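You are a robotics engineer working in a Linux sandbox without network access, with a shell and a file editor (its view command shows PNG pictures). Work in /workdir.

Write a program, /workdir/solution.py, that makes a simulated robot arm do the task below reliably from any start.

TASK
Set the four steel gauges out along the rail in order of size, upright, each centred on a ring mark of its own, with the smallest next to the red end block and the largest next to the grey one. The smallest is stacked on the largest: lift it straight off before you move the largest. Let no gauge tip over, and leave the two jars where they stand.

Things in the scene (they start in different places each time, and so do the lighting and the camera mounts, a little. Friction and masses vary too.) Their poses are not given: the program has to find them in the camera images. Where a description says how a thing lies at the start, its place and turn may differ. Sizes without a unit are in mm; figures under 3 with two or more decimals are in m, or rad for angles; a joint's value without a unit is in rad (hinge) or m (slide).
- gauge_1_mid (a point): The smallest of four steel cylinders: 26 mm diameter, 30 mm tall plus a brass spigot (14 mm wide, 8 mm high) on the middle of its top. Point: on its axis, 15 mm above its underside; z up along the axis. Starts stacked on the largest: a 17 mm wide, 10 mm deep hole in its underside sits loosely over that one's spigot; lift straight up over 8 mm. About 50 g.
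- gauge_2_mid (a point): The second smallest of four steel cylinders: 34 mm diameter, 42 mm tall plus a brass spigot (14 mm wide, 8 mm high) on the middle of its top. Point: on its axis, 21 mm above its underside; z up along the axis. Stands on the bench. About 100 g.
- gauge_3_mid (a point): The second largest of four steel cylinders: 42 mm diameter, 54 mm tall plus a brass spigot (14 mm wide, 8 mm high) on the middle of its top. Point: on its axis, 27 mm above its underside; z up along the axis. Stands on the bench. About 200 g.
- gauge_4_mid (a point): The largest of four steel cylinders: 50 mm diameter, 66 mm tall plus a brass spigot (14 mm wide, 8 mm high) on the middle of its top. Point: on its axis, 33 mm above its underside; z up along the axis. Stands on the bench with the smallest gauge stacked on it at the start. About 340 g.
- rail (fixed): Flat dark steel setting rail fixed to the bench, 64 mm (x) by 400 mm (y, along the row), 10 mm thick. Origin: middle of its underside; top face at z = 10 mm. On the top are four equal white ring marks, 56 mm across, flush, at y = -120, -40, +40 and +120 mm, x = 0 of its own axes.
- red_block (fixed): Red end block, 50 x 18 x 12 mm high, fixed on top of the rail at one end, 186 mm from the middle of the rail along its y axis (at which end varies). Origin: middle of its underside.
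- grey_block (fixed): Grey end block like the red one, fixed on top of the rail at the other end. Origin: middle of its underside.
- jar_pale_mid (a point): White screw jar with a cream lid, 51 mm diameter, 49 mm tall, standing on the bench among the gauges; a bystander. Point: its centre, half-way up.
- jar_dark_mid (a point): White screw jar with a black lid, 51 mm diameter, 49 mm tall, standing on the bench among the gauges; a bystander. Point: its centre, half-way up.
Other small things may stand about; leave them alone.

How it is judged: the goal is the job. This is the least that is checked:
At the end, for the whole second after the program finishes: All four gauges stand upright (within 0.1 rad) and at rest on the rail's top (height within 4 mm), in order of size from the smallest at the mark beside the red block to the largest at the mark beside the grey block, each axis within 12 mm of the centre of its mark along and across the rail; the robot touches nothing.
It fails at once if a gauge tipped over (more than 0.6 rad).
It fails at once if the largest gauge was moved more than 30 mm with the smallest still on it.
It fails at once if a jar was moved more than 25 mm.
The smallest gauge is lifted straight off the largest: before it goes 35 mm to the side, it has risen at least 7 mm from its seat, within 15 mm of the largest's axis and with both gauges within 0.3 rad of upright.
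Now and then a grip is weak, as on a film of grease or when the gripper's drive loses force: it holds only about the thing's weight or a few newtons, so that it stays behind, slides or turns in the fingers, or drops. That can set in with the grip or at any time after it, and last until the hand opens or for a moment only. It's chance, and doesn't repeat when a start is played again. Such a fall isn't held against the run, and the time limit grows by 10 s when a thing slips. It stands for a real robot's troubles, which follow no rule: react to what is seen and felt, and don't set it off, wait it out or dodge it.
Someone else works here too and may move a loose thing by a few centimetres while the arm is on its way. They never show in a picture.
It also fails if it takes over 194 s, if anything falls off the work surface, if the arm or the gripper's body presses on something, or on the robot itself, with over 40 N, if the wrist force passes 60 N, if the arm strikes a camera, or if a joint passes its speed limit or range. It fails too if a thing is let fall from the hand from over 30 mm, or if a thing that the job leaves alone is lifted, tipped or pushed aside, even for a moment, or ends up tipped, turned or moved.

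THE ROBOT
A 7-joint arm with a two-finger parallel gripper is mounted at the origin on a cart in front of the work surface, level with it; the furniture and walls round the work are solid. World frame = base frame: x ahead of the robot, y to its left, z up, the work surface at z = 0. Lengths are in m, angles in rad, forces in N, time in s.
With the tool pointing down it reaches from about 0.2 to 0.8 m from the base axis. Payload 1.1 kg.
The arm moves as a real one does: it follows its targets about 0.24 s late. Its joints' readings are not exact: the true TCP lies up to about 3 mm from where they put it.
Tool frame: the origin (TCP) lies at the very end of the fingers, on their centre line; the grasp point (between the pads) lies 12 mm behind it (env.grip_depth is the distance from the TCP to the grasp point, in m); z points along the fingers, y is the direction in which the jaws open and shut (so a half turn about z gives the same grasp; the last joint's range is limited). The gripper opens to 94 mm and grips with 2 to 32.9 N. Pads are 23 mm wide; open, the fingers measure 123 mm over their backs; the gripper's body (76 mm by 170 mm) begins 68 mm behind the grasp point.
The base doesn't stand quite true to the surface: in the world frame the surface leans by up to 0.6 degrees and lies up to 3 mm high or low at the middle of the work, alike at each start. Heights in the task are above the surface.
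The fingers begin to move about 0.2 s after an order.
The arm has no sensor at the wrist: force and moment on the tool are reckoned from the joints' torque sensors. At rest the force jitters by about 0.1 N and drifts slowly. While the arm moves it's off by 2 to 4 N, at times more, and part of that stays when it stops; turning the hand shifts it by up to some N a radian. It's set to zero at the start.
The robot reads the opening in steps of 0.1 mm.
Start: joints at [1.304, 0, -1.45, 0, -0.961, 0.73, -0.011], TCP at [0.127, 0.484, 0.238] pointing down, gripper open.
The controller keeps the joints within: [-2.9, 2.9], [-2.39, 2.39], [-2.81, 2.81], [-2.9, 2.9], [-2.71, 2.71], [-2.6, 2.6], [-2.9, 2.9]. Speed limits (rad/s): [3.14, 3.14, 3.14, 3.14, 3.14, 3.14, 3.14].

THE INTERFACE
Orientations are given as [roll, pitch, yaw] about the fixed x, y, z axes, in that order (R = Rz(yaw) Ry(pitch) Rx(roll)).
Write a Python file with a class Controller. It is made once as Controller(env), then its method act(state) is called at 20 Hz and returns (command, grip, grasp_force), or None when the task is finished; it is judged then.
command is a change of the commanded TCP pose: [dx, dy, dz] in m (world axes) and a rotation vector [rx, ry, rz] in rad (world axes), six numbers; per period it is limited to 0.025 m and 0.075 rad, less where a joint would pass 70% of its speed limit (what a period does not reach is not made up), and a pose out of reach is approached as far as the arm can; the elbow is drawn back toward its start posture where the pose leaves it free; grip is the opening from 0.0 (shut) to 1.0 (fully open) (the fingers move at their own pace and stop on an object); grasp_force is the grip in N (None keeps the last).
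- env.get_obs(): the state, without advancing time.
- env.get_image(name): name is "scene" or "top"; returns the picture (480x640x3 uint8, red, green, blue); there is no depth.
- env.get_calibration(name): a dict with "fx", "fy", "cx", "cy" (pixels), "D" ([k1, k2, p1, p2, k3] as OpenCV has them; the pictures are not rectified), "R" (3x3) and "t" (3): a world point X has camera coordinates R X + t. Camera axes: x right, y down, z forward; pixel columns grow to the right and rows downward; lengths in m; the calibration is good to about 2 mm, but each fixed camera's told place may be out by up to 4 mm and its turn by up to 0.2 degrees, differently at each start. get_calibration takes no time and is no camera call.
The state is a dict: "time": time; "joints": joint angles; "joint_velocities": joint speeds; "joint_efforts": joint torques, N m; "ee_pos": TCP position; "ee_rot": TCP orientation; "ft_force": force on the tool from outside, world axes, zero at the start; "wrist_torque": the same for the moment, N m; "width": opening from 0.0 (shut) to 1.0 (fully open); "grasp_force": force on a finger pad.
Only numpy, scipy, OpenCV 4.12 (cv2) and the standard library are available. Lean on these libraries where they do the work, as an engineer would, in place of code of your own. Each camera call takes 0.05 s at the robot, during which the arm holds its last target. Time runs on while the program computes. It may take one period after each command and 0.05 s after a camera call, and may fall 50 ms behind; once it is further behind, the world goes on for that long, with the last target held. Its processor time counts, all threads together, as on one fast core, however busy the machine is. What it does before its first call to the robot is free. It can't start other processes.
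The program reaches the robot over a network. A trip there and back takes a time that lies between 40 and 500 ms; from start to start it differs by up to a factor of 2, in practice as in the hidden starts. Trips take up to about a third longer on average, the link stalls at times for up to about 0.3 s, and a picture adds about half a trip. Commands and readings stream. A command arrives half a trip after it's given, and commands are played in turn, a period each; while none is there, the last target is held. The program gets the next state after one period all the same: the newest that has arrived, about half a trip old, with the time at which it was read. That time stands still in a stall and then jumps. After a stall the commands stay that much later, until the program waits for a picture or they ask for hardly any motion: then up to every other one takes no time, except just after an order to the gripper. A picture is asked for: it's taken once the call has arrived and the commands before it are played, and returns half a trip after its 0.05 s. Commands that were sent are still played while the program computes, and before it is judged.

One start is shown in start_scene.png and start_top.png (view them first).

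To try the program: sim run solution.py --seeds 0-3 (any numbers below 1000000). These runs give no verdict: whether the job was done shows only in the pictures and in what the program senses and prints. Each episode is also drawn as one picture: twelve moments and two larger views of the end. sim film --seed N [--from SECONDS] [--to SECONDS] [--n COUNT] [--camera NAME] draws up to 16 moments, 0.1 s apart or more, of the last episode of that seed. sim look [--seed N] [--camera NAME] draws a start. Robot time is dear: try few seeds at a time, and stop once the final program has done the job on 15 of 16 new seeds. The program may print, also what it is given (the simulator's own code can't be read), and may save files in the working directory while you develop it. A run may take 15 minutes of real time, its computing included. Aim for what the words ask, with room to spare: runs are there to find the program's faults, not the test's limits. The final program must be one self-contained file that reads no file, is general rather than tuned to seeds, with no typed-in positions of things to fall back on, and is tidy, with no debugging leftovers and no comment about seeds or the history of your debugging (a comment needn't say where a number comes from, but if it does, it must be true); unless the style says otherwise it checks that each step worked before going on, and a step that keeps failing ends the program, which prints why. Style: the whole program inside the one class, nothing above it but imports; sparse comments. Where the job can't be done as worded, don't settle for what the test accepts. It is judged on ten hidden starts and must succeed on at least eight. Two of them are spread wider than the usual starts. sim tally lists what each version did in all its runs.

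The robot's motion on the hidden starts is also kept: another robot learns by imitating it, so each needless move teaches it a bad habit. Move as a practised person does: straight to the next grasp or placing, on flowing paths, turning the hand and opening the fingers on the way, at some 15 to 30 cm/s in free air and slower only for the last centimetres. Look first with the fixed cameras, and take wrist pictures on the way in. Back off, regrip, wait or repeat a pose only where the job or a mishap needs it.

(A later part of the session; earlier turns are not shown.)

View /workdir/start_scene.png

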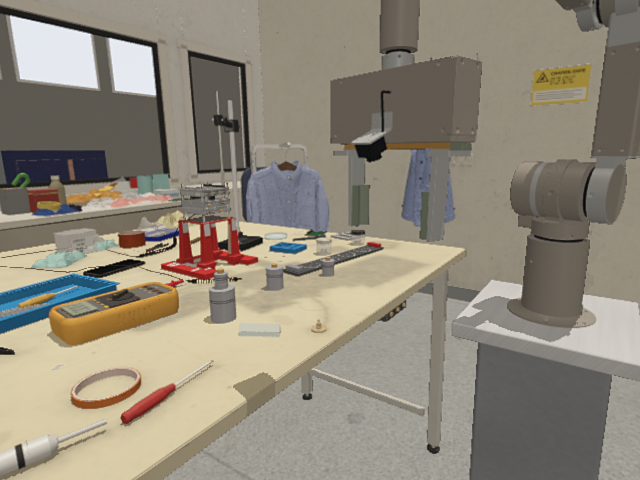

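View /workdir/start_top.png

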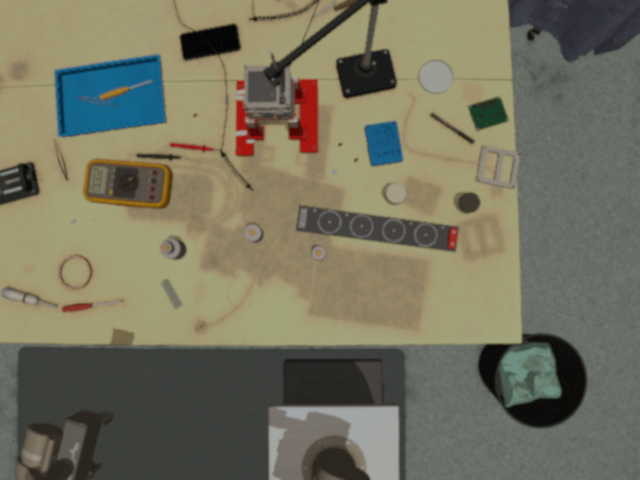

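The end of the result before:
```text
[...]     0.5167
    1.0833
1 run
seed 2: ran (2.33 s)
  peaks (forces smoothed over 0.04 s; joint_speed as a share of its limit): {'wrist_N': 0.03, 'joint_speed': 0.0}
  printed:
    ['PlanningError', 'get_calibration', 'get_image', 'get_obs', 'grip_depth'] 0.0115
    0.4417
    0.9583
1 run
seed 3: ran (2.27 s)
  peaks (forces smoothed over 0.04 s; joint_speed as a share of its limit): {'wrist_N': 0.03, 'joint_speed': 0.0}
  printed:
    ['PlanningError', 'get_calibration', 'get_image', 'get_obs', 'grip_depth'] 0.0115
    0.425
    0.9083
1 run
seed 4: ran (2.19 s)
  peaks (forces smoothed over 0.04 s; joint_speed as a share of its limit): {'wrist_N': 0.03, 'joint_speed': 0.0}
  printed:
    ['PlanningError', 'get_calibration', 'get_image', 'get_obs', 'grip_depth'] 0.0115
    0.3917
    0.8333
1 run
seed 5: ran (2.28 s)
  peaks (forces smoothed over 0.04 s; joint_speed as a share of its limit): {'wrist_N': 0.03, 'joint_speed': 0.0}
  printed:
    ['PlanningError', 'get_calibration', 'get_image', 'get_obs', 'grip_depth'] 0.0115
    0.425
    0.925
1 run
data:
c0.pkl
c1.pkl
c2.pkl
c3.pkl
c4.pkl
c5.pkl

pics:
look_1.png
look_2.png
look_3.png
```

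```bash
cd /workdir; cat > v.py <<'E'
import pickle,numpy as np,cv2
np.set_printoptions(precision=4,suppress=True)
T=[];S=[]
for i in range(6):
    d=pickle.load(open(f'data/c{i}.pkl','rb'))
    for c in('top','scene'):
        k=d[c+'_cal'];print(c,-k['R'].T@k['t'],k['fx'],k['cx'],k['cy'],k['D'][0], np.std(d[c][0].astype(float)-d[c][1]))
    T.append(cv2.resize(d['top'][0][130:350,130:530,::-1],None,fx=2.4,fy=2.4,interpolation=cv2.INTER_CUBIC))
    S.append(cv2.resize(d['scene'][0][200:340,190:430,::-1],None,fx=4,fy=4,interpolation=cv2.INTER_CUBIC))
g=lambda L:np.vstack([np.hstack(L[i:i+2]) for i in(0,2,4)])
cv2.imwrite('pics/T.png',g(T));cv2.imwrite('pics/S.png',g(S))
E
python3 v.py
```

View /workdir/pics/T.png

View /workdir/pics/S.png

```text
top [0.4503 0.035  1.3864] 569.818315854896 328.4875133114368 231.04954918123542 -0.10339375657851187 0.9926764190496649
scene [-0.0858  0.9014  0.3188] 405.692727061391 326.82085446601826 236.26973464503774 0.015473497791223688 0.7427335470726126
top [0.4526 0.0235 1.3836] 569.818315854896 328.4875133114368 231.04954918123542 -0.10339375657851187 1.0374794621605858
scene [-0.0706  0.9192  0.3236] 405.692727061391 326.82085446601826 236.26973464503774 0.015473497791223688 0.7768580343897746
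top [0.4369 0.0169 1.41  ] 569.818315854896 328.4875133114368 231.04954918123542 -0.10339375657851187 1.009802237531
scene [-0.0899  0.8995  0.3294] 405.692727061391 326.82085446601826 236.26973464503774 0.015473497791223688 0.7905005864244494
top [0.4524 0.0164 1.4055] 569.818315854896 328.4875133114368 231.04954918123542 -0.10339375657851187 1.0111605488425042
scene [-0.0811  0.9107  0.3336] 405.692727061391 326.82085446601826 236.26973464503774 0.015473497791223688 0.8282531345590701
top [0.4544 0.022  1.381 ] 569.818315854896 328.4875133114368 231.04954918123542 -0.10339375657851187 1.0424946262689698
scene [-0.0745  0.9221  0.3434] 405.692727061391 326.82085446601826 236.26973464503774 0.015473497791223688 0.8004391180328746
top [0.4279 0.0225 1.4102] 569.818315854896 328.4875133114368 231.04954918123542 -0.10339375657851187 1.083802943536929
scene [-0.0799  0.9278  0.321 ] 405.692727061391 326.82085446601826 236.26973464503774 0.015473497791223688 0.927236569497212
```

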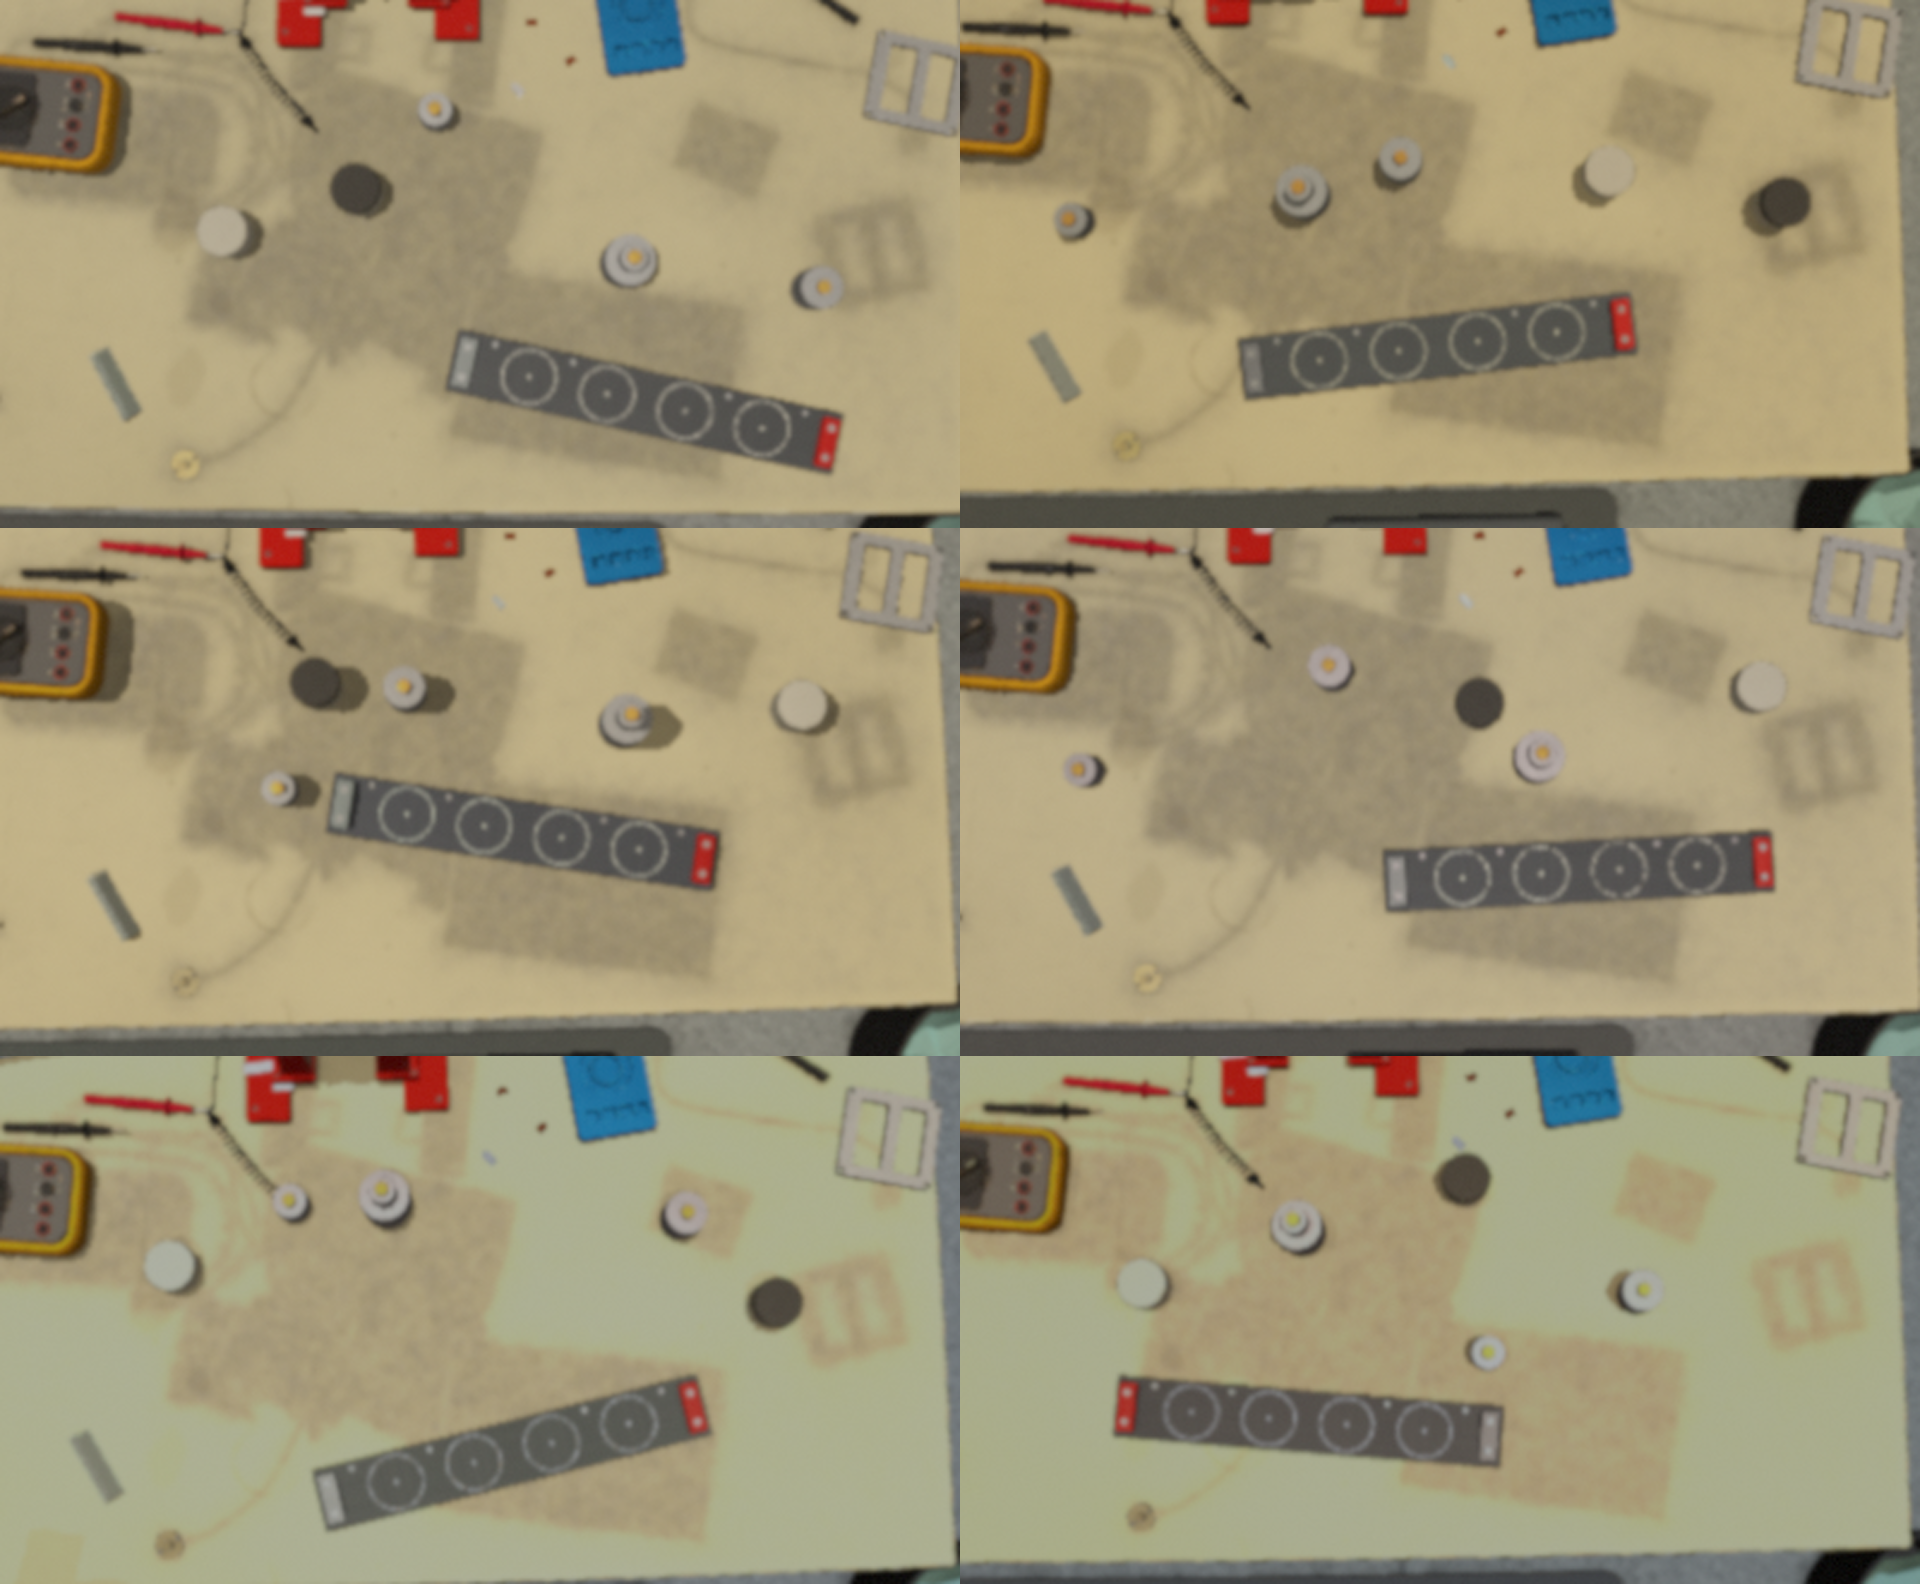

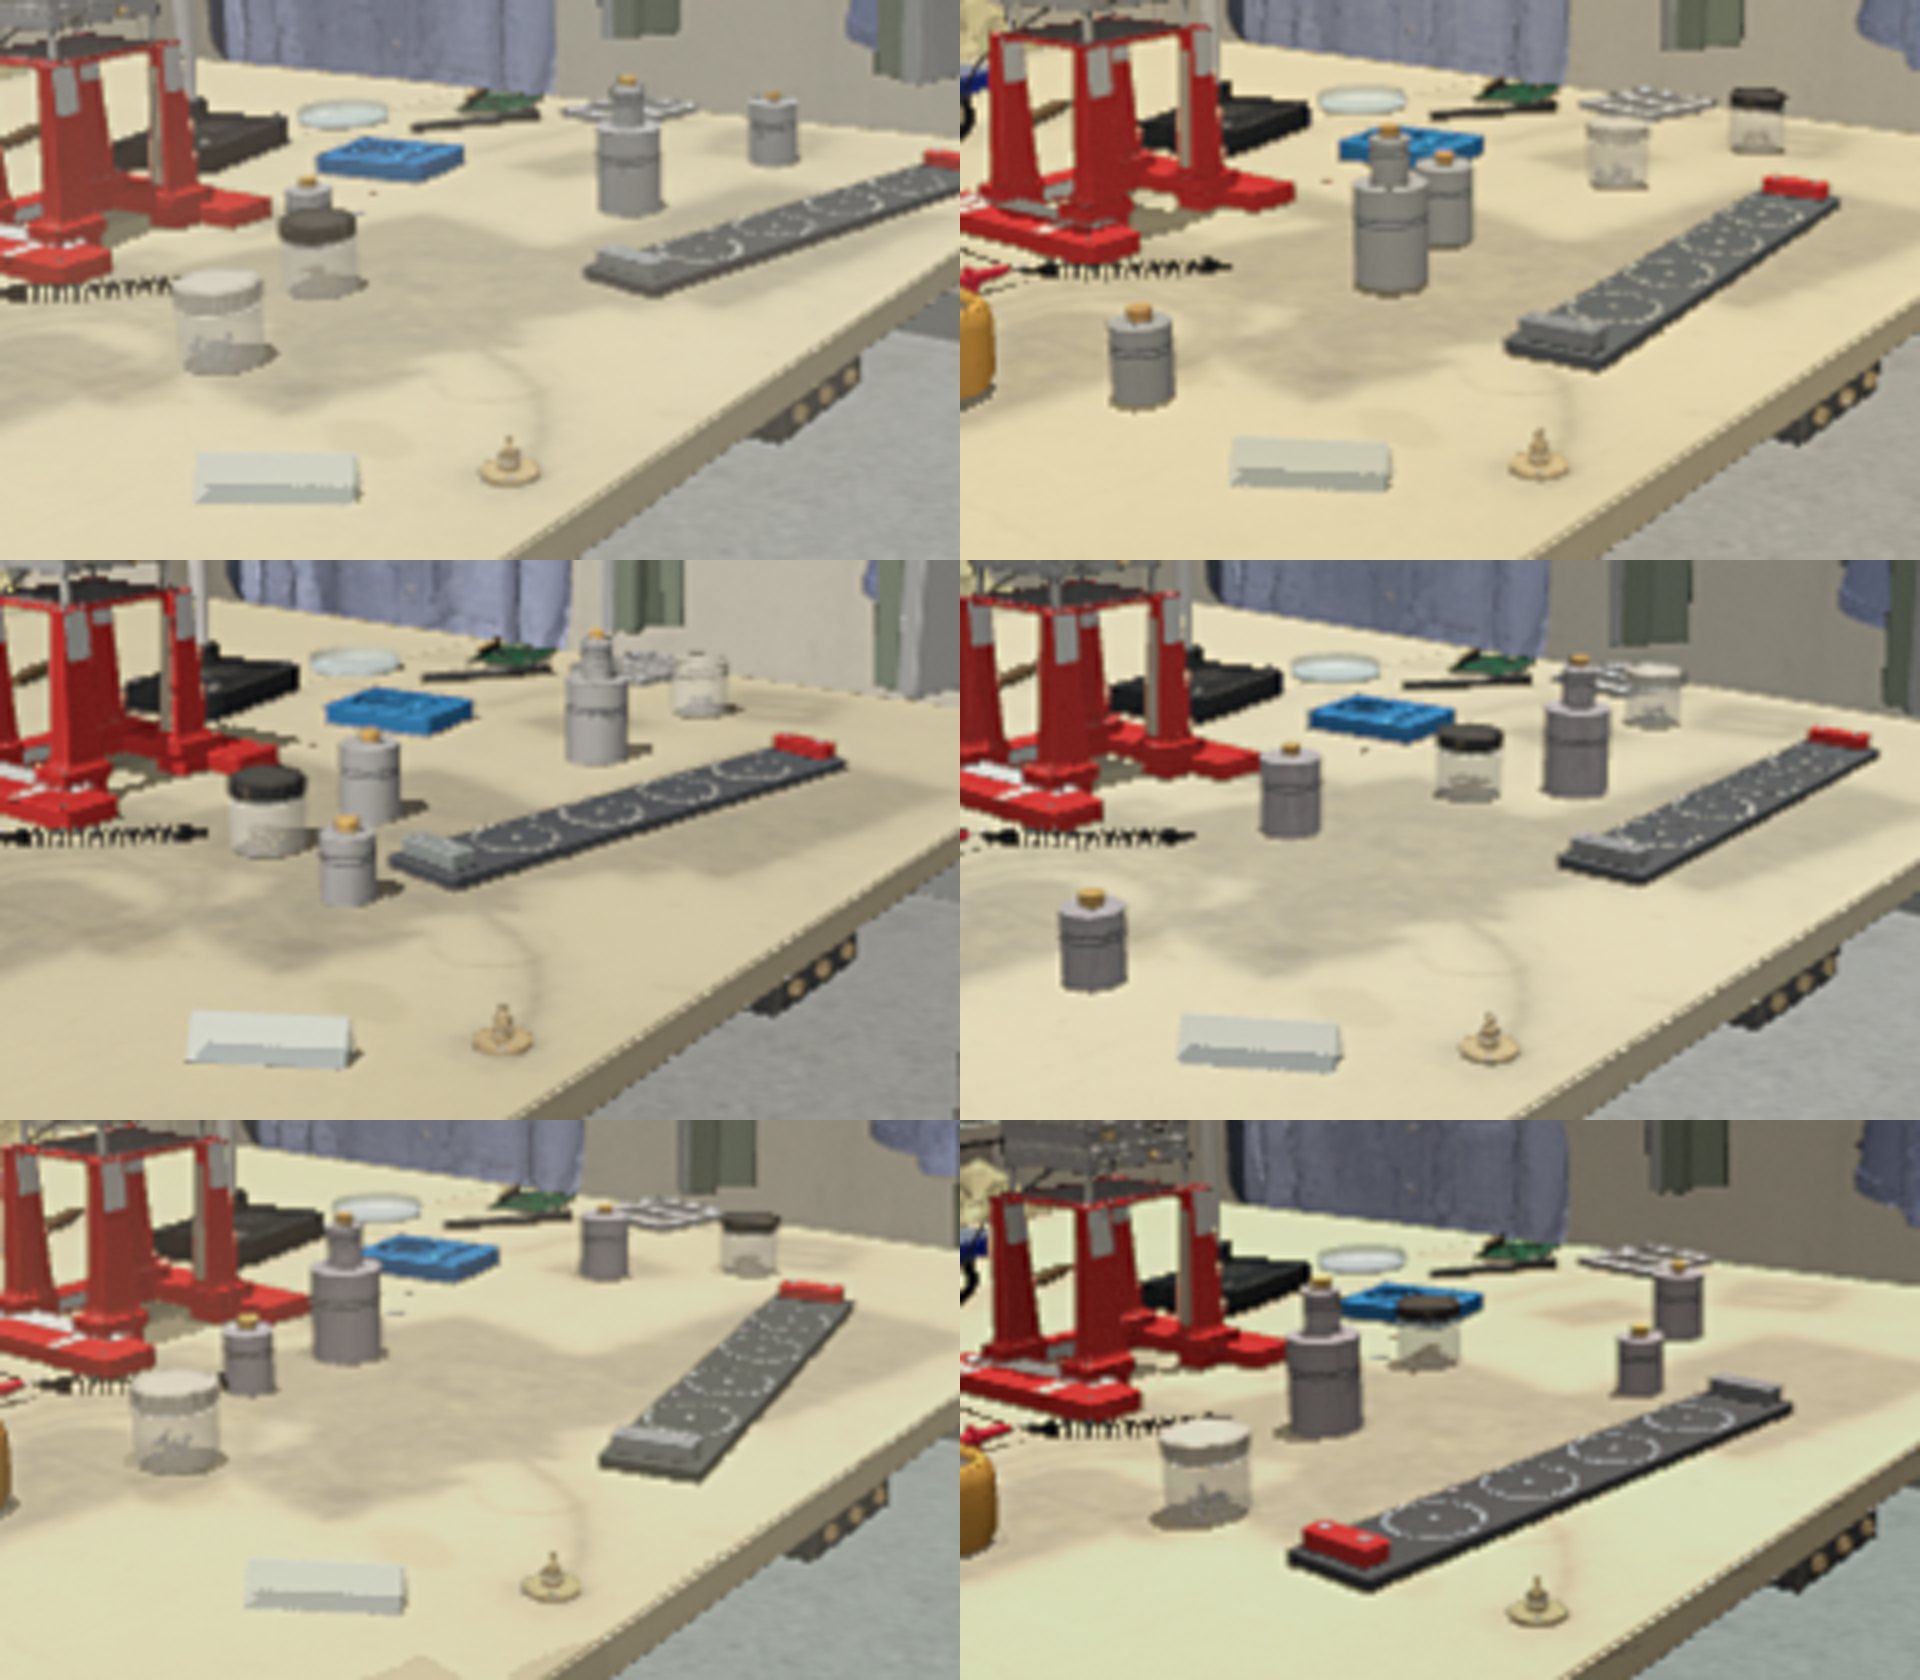

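```bash
cd /workdir; mkdir -p looks; time (for s in $(seq 10 49); do f=$(sim look --seed $s --camera top | sed 's/picture: //'); mv $f looks/top_$s.png; done); cat > v2.py <<'E'
import pickle,numpy as np,cv2,glob
L=[cv2.imread(f)[100:360,100:540] for f in sorted(glob.glob('looks/top_*'))]
cv2.imwrite('pics/T.png',np.vstack([np.hstack(L[i:i+4]) for i in range(0,24,4)]))
T=[]
for i in (0,2,5):
    d=pickle.load(open(f'data/c{i}.pkl','rb'))
    r=[]
    for c,sl,f in(('top',np.s_[130:350,130:530],2.4),('scene',np.s_[200:332,190:430],4)):
        im=d[c][0][sl].astype(np.float32)+4
        y=((im[...,0]+im[...,1])/2-im[...,2])/im.mean(2)
        r.append(cv2.resize(np.clip(y*300+50,0,255).astype(np.uint8),None,fx=f,fy=f,interpolation=cv2.INTER_CUBIC))
    T.append(np.hstack(r))
cv2.imwrite('pics/S.png',np.vstack(T))
E
python3 v2.py
```

View /workdir/pics/T.png

View /workdir/pics/S.png

```text

real	1m28.863s
user	0m1.134s
sys	0m0.297s
```

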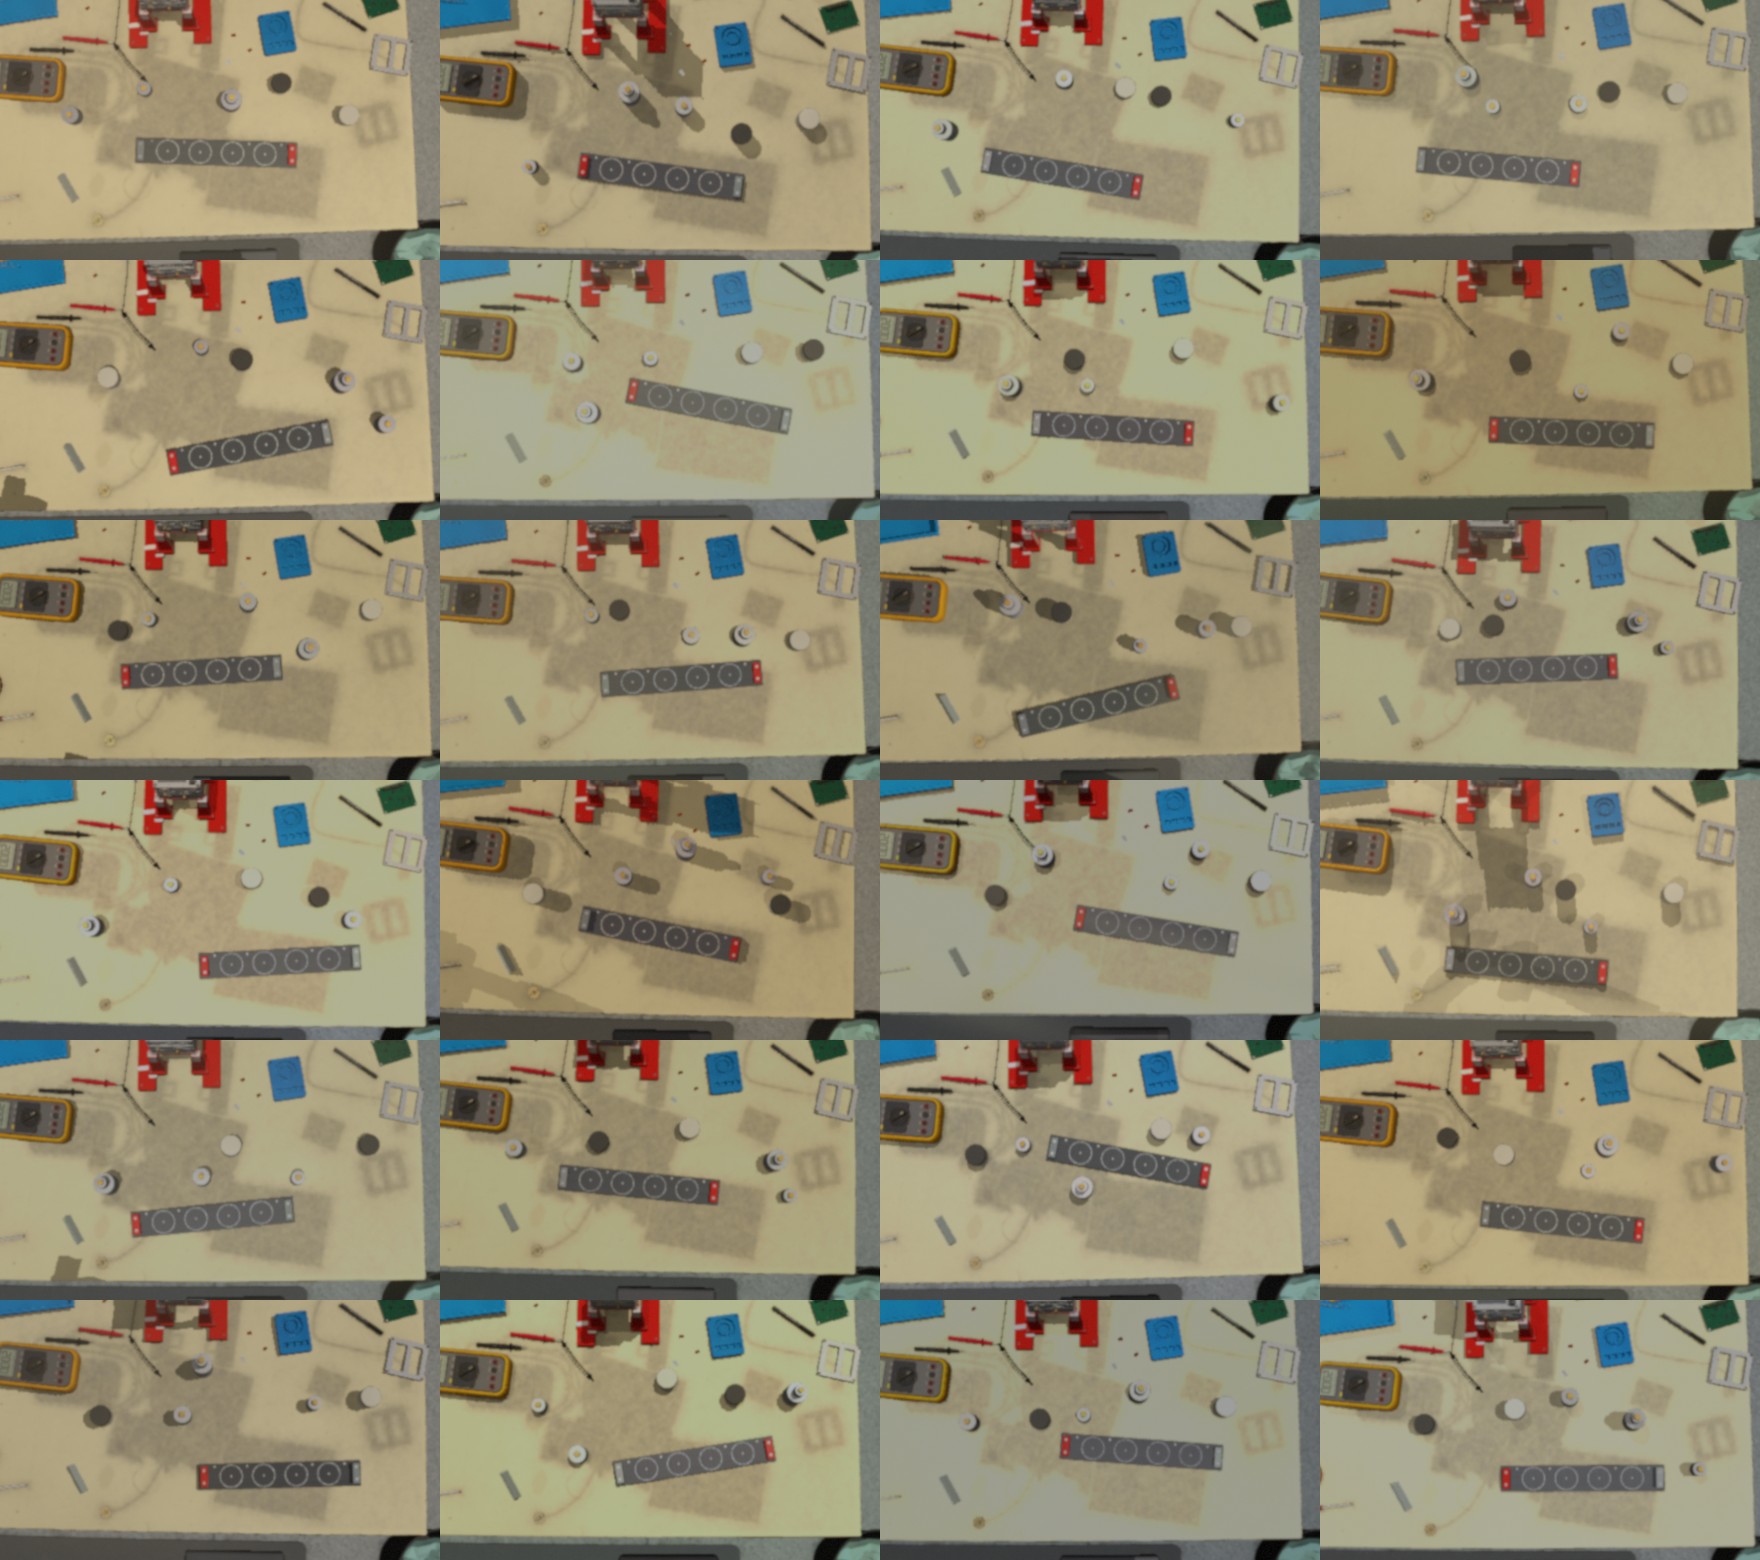

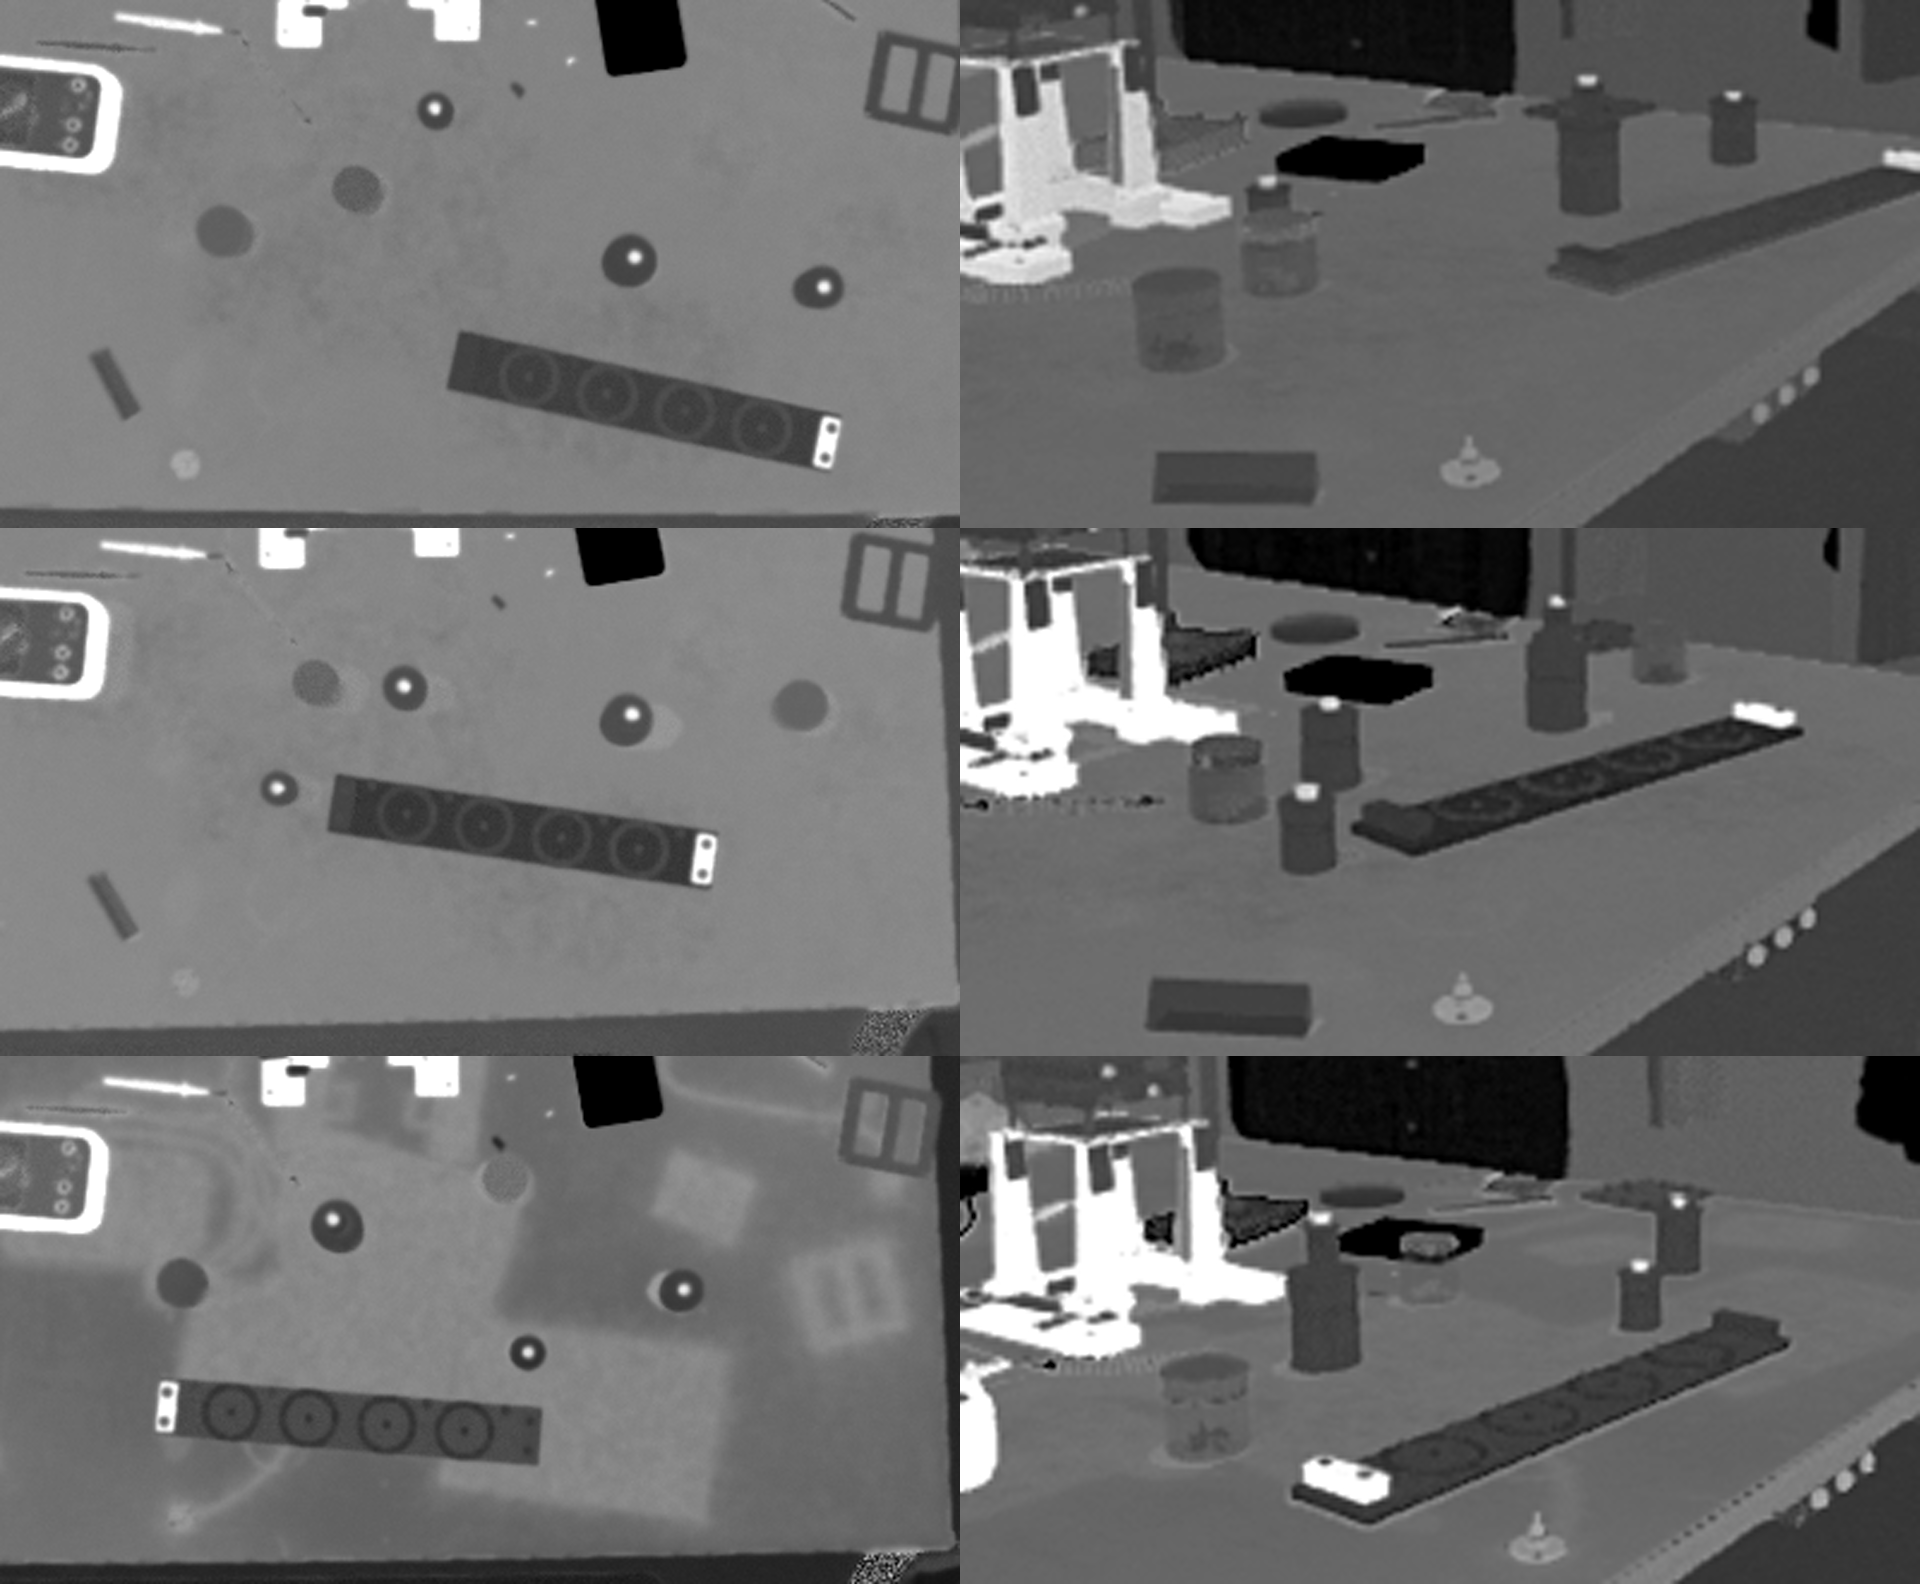

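```bash
cd /workdir; cat > v3.py <<'E'
import pickle,numpy as np,cv2
from scipy.spatial.transform import Rotation as Ro
d=pickle.load(open('data/c3.pkl','rb'))
def proj(k,P):
    K=np.array([[k['fx'],0,k['cx']],[0,k['fy'],k['cy']],[0,0,1]])
    return cv2.projectPoints(np.array(P,float).reshape(-1,3),cv2.Rodrigues(k['R'])[0],k['t'],K,k['D'])[0].reshape(-1,2)
o=d['obs'];R=Ro.from_euler('xyz',o['ee_rot']).as_matrix()
f=4;im=cv2.resize(d['scene'][0][0:260,300:520,::-1],None,fx=f,fy=f,interpolation=cv2.INTER_CUBIC)
def ln(a,b,c):
    p=(proj(d['scene_cal'],o['ee_pos']+np.array([a,b])@R.T)-[300,0]+.5)*f
    cv2.line(im,tuple(p[0].astype(int)),tuple(p[1].astype(int)),c,1)
for z in(-.08,-.15):
    c=[(-.038,-.085,z),(.038,-.085,z),(.038,.085,z),(-.038,.085,z)]
    for i in range(4):ln(c[i],c[i-1],(0,255,0))
for y in(-.047,.047):
    for x in(-.0115,.0115):ln((x,y,0),(x,y,-.08),(0,0,255))
for x in(-.05,-.075,-.1):ln((x,0,-.06),(x,0,-.1),(255,0,0))
for z in(-.06,-.08,-.1):ln((-.05,0,z),(-.1,0,z),(255,0,0))
t=cv2.resize(d['top'][0][...,::-1],None,fx=2,fy=2)
for x in np.arange(0.1,.9,.1):
    for y in np.arange(-.5,.8,.1):
        p=(proj(d['top_cal'],[x,y,0])[0]*2).astype(int);cv2.circle(t,tuple(p),2,(0,0,255),-1);cv2.putText(t,'%.1f,%.1f'%(x,y),tuple(p),0,.35,(255,0,0))
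cv2.imwrite('pics/S.png',im);cv2.imwrite('pics/T.png',t)
E
python3 v3.py
```

View /workdir/pics/T.png

View /workdir/pics/S.png

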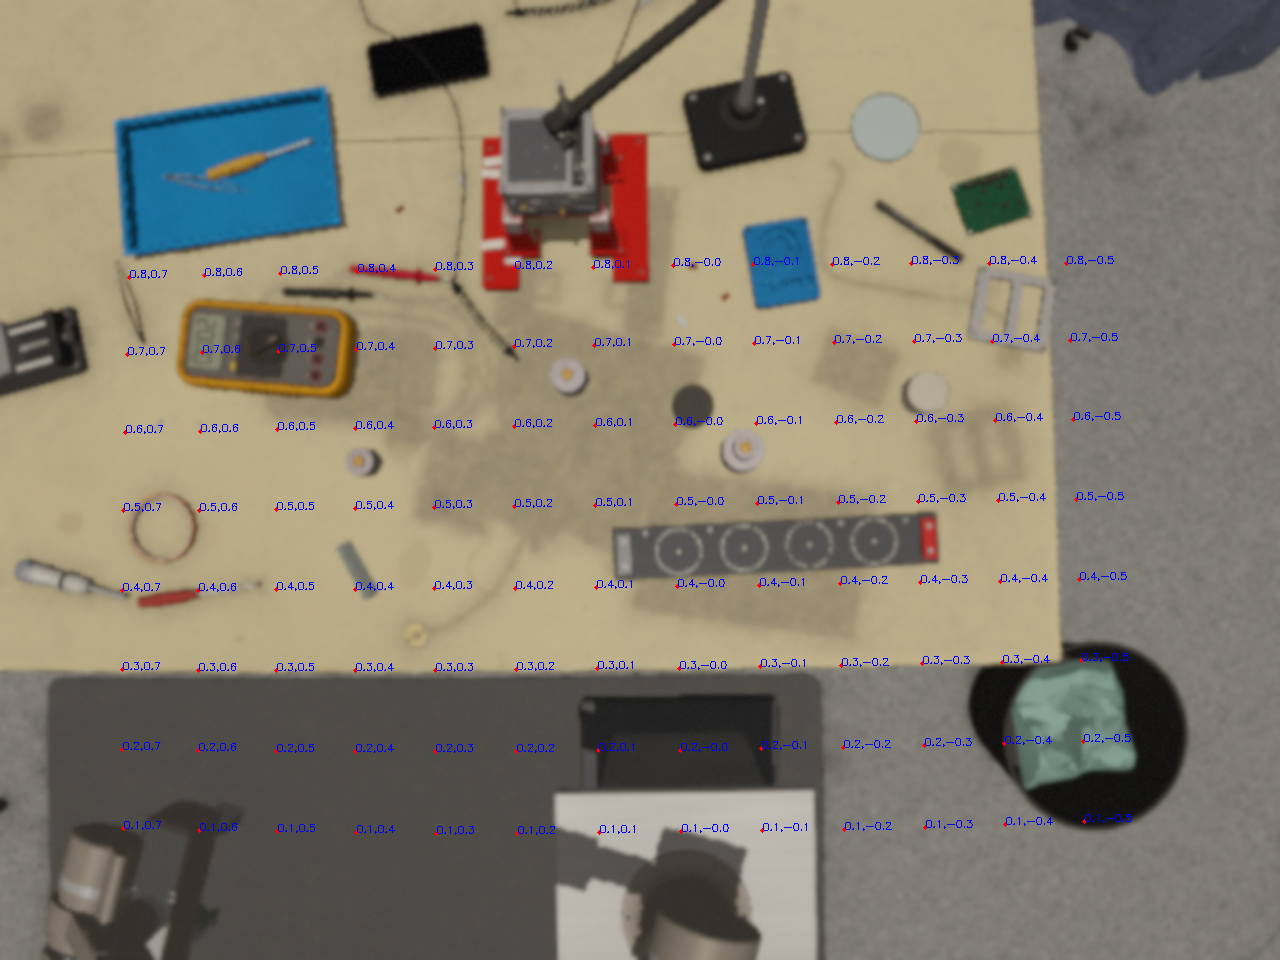

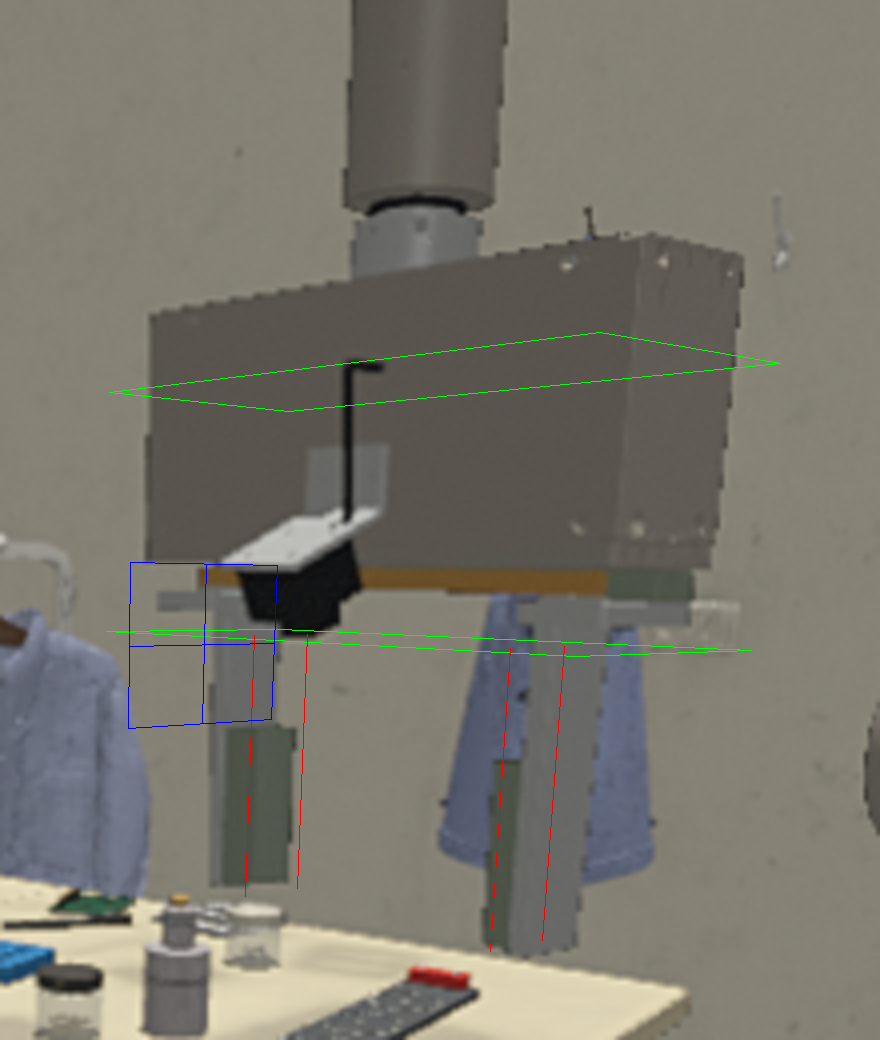

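```bash
cd /workdir; cat > per.py <<'E'
import cv2
import numpy as np
from scipy.ndimage import map_coordinates
from scipy.optimize import linear_sum_assignment, minimize
from scipy.spatial.transform import Rotation


class Controller:
    RADIUS = (0.013, 0.017, 0.021, 0.025)
    HEIGHT = (0.030, 0.042, 0.054, 0.066)
    SPIGOT = 0.008
    RAIL_TOP = 0.010
    JAR_RADIUS, JAR_HEIGHT = 0.0255, 0.049
    MAP_ORIGIN, MAP_CELL, MAP_SHAPE = np.array([0.15, -0.65]), 0.0025, (300, 520)

    def project(self, camera, points):
        c = self.cal[camera]
        p = np.asarray(points, float) @ c["R"].T + c["t"]
        x, y = p[..., 0] / p[..., 2], p[..., 1] / p[..., 2]
        k1, k2, p1, p2, k3 = c["D"]
        r = x * x + y * y
        gain = 1 + r * (k1 + r * (k2 + r * k3))
        u = x * gain + 2 * p1 * x * y + p2 * (r + 2 * x * x)
        v = y * gain + 2 * p2 * x * y + p1 * (r + 2 * y * y)
        return np.stack([c["fx"] * u + c["cx"], c["fy"] * v + c["cy"]], -1)

    def unproject(self, camera, pixel, z):
        c = self.cal[camera]
        matrix = np.array([[c["fx"], 0, c["cx"]], [0, c["fy"], c["cy"]], [0, 0, 1]])
        flat = cv2.undistortPoints(np.array([[pixel]], float), matrix, c["D"])[0, 0]
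        ray, eye = c["R"].T @ [*flat, 1], -c["R"].T @ c["t"]
        return (eye + ray * (z - eye[2]) / ray[2])[:2]

    def cell_xy(self, row, col):
        return self.MAP_ORIGIN + self.MAP_CELL * np.stack([row, col], -1)

    def plan_view(self, image, z):
        xy = self.cell_xy(*np.indices(self.MAP_SHAPE))
        pixels = self.project("top", np.dstack([xy, np.full(self.MAP_SHAPE, z)]))
        return cv2.remap(image, pixels.astype(np.float32), None, cv2.INTER_LINEAR, borderMode=cv2.BORDER_REPLICATE)

    @staticmethod
    def yellowness(image):
        r, g, b = cv2.split(image.astype(np.float32) + 4)
        return 3 * (np.minimum(r, g) - b) / (r + g + b)

    @staticmethod
    def sample(image, pixels):
        return map_coordinates(image, [pixels[..., 1], pixels[..., 0]], order=1, mode="nearest")

    @staticmethod
    def circle(xy, radius, z, n=24):
        a = np.linspace(0, 2 * np.pi, n, endpoint=False)
        return np.stack([xy[0] + radius * np.cos(a), xy[1] + radius * np.sin(a), np.full(n, z)], -1)

    def find_marks(self, image):
        """Centres of the ring marks, from the red end to the grey one."""
        grey = cv2.cvtColor(image, cv2.COLOR_RGB2GRAY).astype(np.float32)
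        offsets = np.array([-0.12, -0.04, 0.04, 0.12])
        view = cv2.pyrDown(self.plan_view(grey, self.RAIL_TOP))
        dx, dy = (np.indices((91, 91)) - 45) * 2 * self.MAP_CELL
        view = np.pad(view, 45, mode="edge")
        best = (-1,)
        for angle in np.arange(0, np.pi, 0.06):
            along = np.abs(dx * np.cos(angle) + dy * np.sin(angle))
            across = np.abs(dy * np.cos(angle) - dx * np.sin(angle))
            inside = (along < 0.2) & (across < 0.032)
            around = (along < 0.215) & (across < 0.047) & ~inside
            kernel = around / around.sum() - inside / inside.sum()
            score = cv2.matchTemplate(np.log(view + 10), kernel.astype(np.float32), cv2.TM_CCORR)
            _, peak, _, (col, row) = cv2.minMaxLoc(score)
            best = max(best, (peak, *self.cell_xy(2 * row, 2 * col), angle))

        def centres(pose, spots=offsets):
            return pose[:2] + np.outer(spots, [np.cos(pose[2]), np.sin(pose[2])])

        def contrast(pose):
            ring, inner = (self.sample(grey, self.project("top", [self.circle(c, r, self.RAIL_TOP) for c in centres(pose)]))
                           for r in (0.0268, 0.020))
            return np.log(ring / inner).mean()

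        starts = [np.array(best[1:]) + [s * np.cos(best[3]), s * np.sin(best[3]), a]
                  for s in np.arange(-0.016, 0.017, 0.004) for a in (-0.03, 0, 0.03)]
        start = max(starts, key=contrast)
        fit = minimize(lambda p: -contrast(p), start, method="Nelder-Mead", options={
            "initial_simplex": start + np.vstack([np.zeros(3), np.diag([0.002, 0.002, 0.01])]),
            "xatol": 1e-4, "fatol": 1e-3})
        ends = self.project("top", [self.circle(c, 0.004, 0.022) for c in centres(fit.x, [-0.186, 0.186])])
        red = self.sample(np.log((image[..., 0] + 4.0) / (image[..., 1] + 4.0)), ends).mean(1)
        self.dbg=(-fit.fun,red)
        if -fit.fun < 0.08 or abs(red[0] - red[1]) < 0.25:
            return None
        return centres(fit.x)[::1 if red[0] > red[1] else -1]

    def find_spigots(self, yellow):
        """Pixels of the brass dots with steel all round them in the top picture."""
        ring = cv2.circle(np.zeros((11, 11), np.uint8), (5, 5), 5, 1)
        smooth = cv2.GaussianBlur(yellow, (0, 0), 0.8)
        rim = cv2.dilate(smooth, ring)
        score = smooth - rim
        found = []
        for v, u in np.argwhere((score > 0.12) & (score == cv2.dilate(score, np.ones((9, 9))))):
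            if 0.2 < np.hypot(*self.unproject("top", (u, v), 0.05)) < 0.85 and min(u, v) > 4:
                patch = np.maximum(smooth[v - 4:v + 5, u - 4:u + 5] - rim[v, u] - 0.3 * score[v, u], 0)
                m = cv2.moments(patch)
                found.append(np.array([u - 4 + m["m10"] / m["m00"], v - 4 + m["m01"] / m["m00"],score[v,u],rim[v,u]]))
        return found

    def outline_match(self, yellow, pixel, solids):
        """How well upright steel cylinders (radius, bottom, top) under a spigot explain the picture."""
        top = solids[-1][2] + self.SPIGOT
        xy = self.unproject("top", pixel, top - 0.001)
        corner = np.round(pixel).astype(int) - 24
        model = np.zeros((49 * 4, 49 * 4), np.uint8)
        for (radius, z0, z1), value in [(s, 1) for s in solids] + [((0.0095, top - self.SPIGOT, top), 2)]:
            points = self.project("top", np.vstack([self.circle(xy, radius, z) for z in (z0, z1)]))
            hull = cv2.convexHull(np.round((points - corner + 0.375) * 4).astype(np.int32))
            cv2.fillConvexPoly(model, hull, value)
        steel = cv2.GaussianBlur(cv2.resize((model > 0).astype(np.float32), (49, 49), interpolation=cv2.INTER_AREA), (0, 0), 1)
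        patch = cv2.getRectSubPix(yellow, (49, 49), tuple(corner + 24.0))
        distance = np.hypot(*(np.indices((49, 49)) - 24))
        used = (distance > 4.5) & (distance < 16)
        return -np.corrcoef(steel[used], patch[used])[0, 1]

    def find_jars(self, image, exclude):
        view = cv2.GaussianBlur(np.log(self.plan_view(image, self.JAR_HEIGHT).astype(np.float32) + 10), (0, 0), 0.6)
        gx, gy = cv2.Scharr(view, -1, 0, 1) / 32, cv2.Scharr(view, -1, 1, 0) / 32
        score = 0
        for a in np.linspace(0, 2 * np.pi, 16, endpoint=False):
            n = np.array([np.cos(a), np.sin(a)], np.float32)
            radial = np.abs(gx * n[0] + gy * n[1]).max(2) - np.abs(gy * n[0] - gx * n[1]).max(2)
            score = score + np.roll(np.clip(radial, -0.03, 0.03), -np.round(n * self.JAR_RADIUS / self.MAP_CELL).astype(int), (0, 1))
        return score/16/.03
E
cat > t1.py <<'E'
import pickle,glob,cv2,numpy as np,time
from per import Controller
np.set_printoptions(precision=2,suppress=True,linewidth=200)
D=[pickle.load(open(f'data/c{i}.pkl','rb')) for i in range(6)]
L=[(d['top'][0],d['top_cal']) for d in D]+[(cv2.imread(f)[...,::-1].copy(),D[0]['top_cal']) for f in sorted(glob.glob('looks/top_*'))]
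for i,(im,cal) in enumerate(L):
    c=Controller();c.cal={'top':cal};t=time.process_time()
    m=c.find_marks(im);t1=time.process_time()-t
    Y=c.yellowness(im);sp=c.find_spigots(Y)
    kinds=[[(.017,0,.042)],[(.021,0,.054)],[(.025,0,.066),(.013,.066,.096)]]
    print(i,'%.2f %.2f'%(t1,c.dbg[0]),c.dbg[1],*[ '| %s %s'%(s[2:],np.array([c.outline_match(Y,s[:2],k) for k in kinds])) for s in sp])
    s=c.find_jars(im,None);pk=np.argwhere((s==cv2.dilate(s,np.ones((15,15))))&(s>.45))
    print('     ',*sorted([ '%.2f%s'%(s[r,q],c.cell_xy(r,q)) for r,q in pk if np.hypot(*c.cell_xy(r,q))<.85 and min(np.linalg.norm(c.cell_xy(r,q)-x) for x in list(m)+[c.unproject('top',p[:2],.06) for p in sp])>.03])[::-1])
E
python3 t1.py
```

```text
0 0.09 0.11 [0.01 0.02] | [0.37 0.13] [0.95 0.78 0.58] | [0.37 0.13] [0.64 0.86 0.96] | [0.4 0.1] [0.9  0.94 0.7 ]
Traceback (most recent call last):
  File "/workdir/t1.py", line 13, in <module>
    print('     ',*sorted([ '%.2f%s'%(s[r,q],c.cell_xy(r,q)) for r,q in pk if np.hypot(*c.cell_xy(r,q))<.85 and min(np.linalg.norm(c.cell_xy(r,q)-x) for x in list(m)+[c.unproject('top',p[:2],.06) for p in sp])>.03])[::-1])
                                                                                                                                                              ~~~~^^^
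TypeError: 'NoneType' object is not iterable
```

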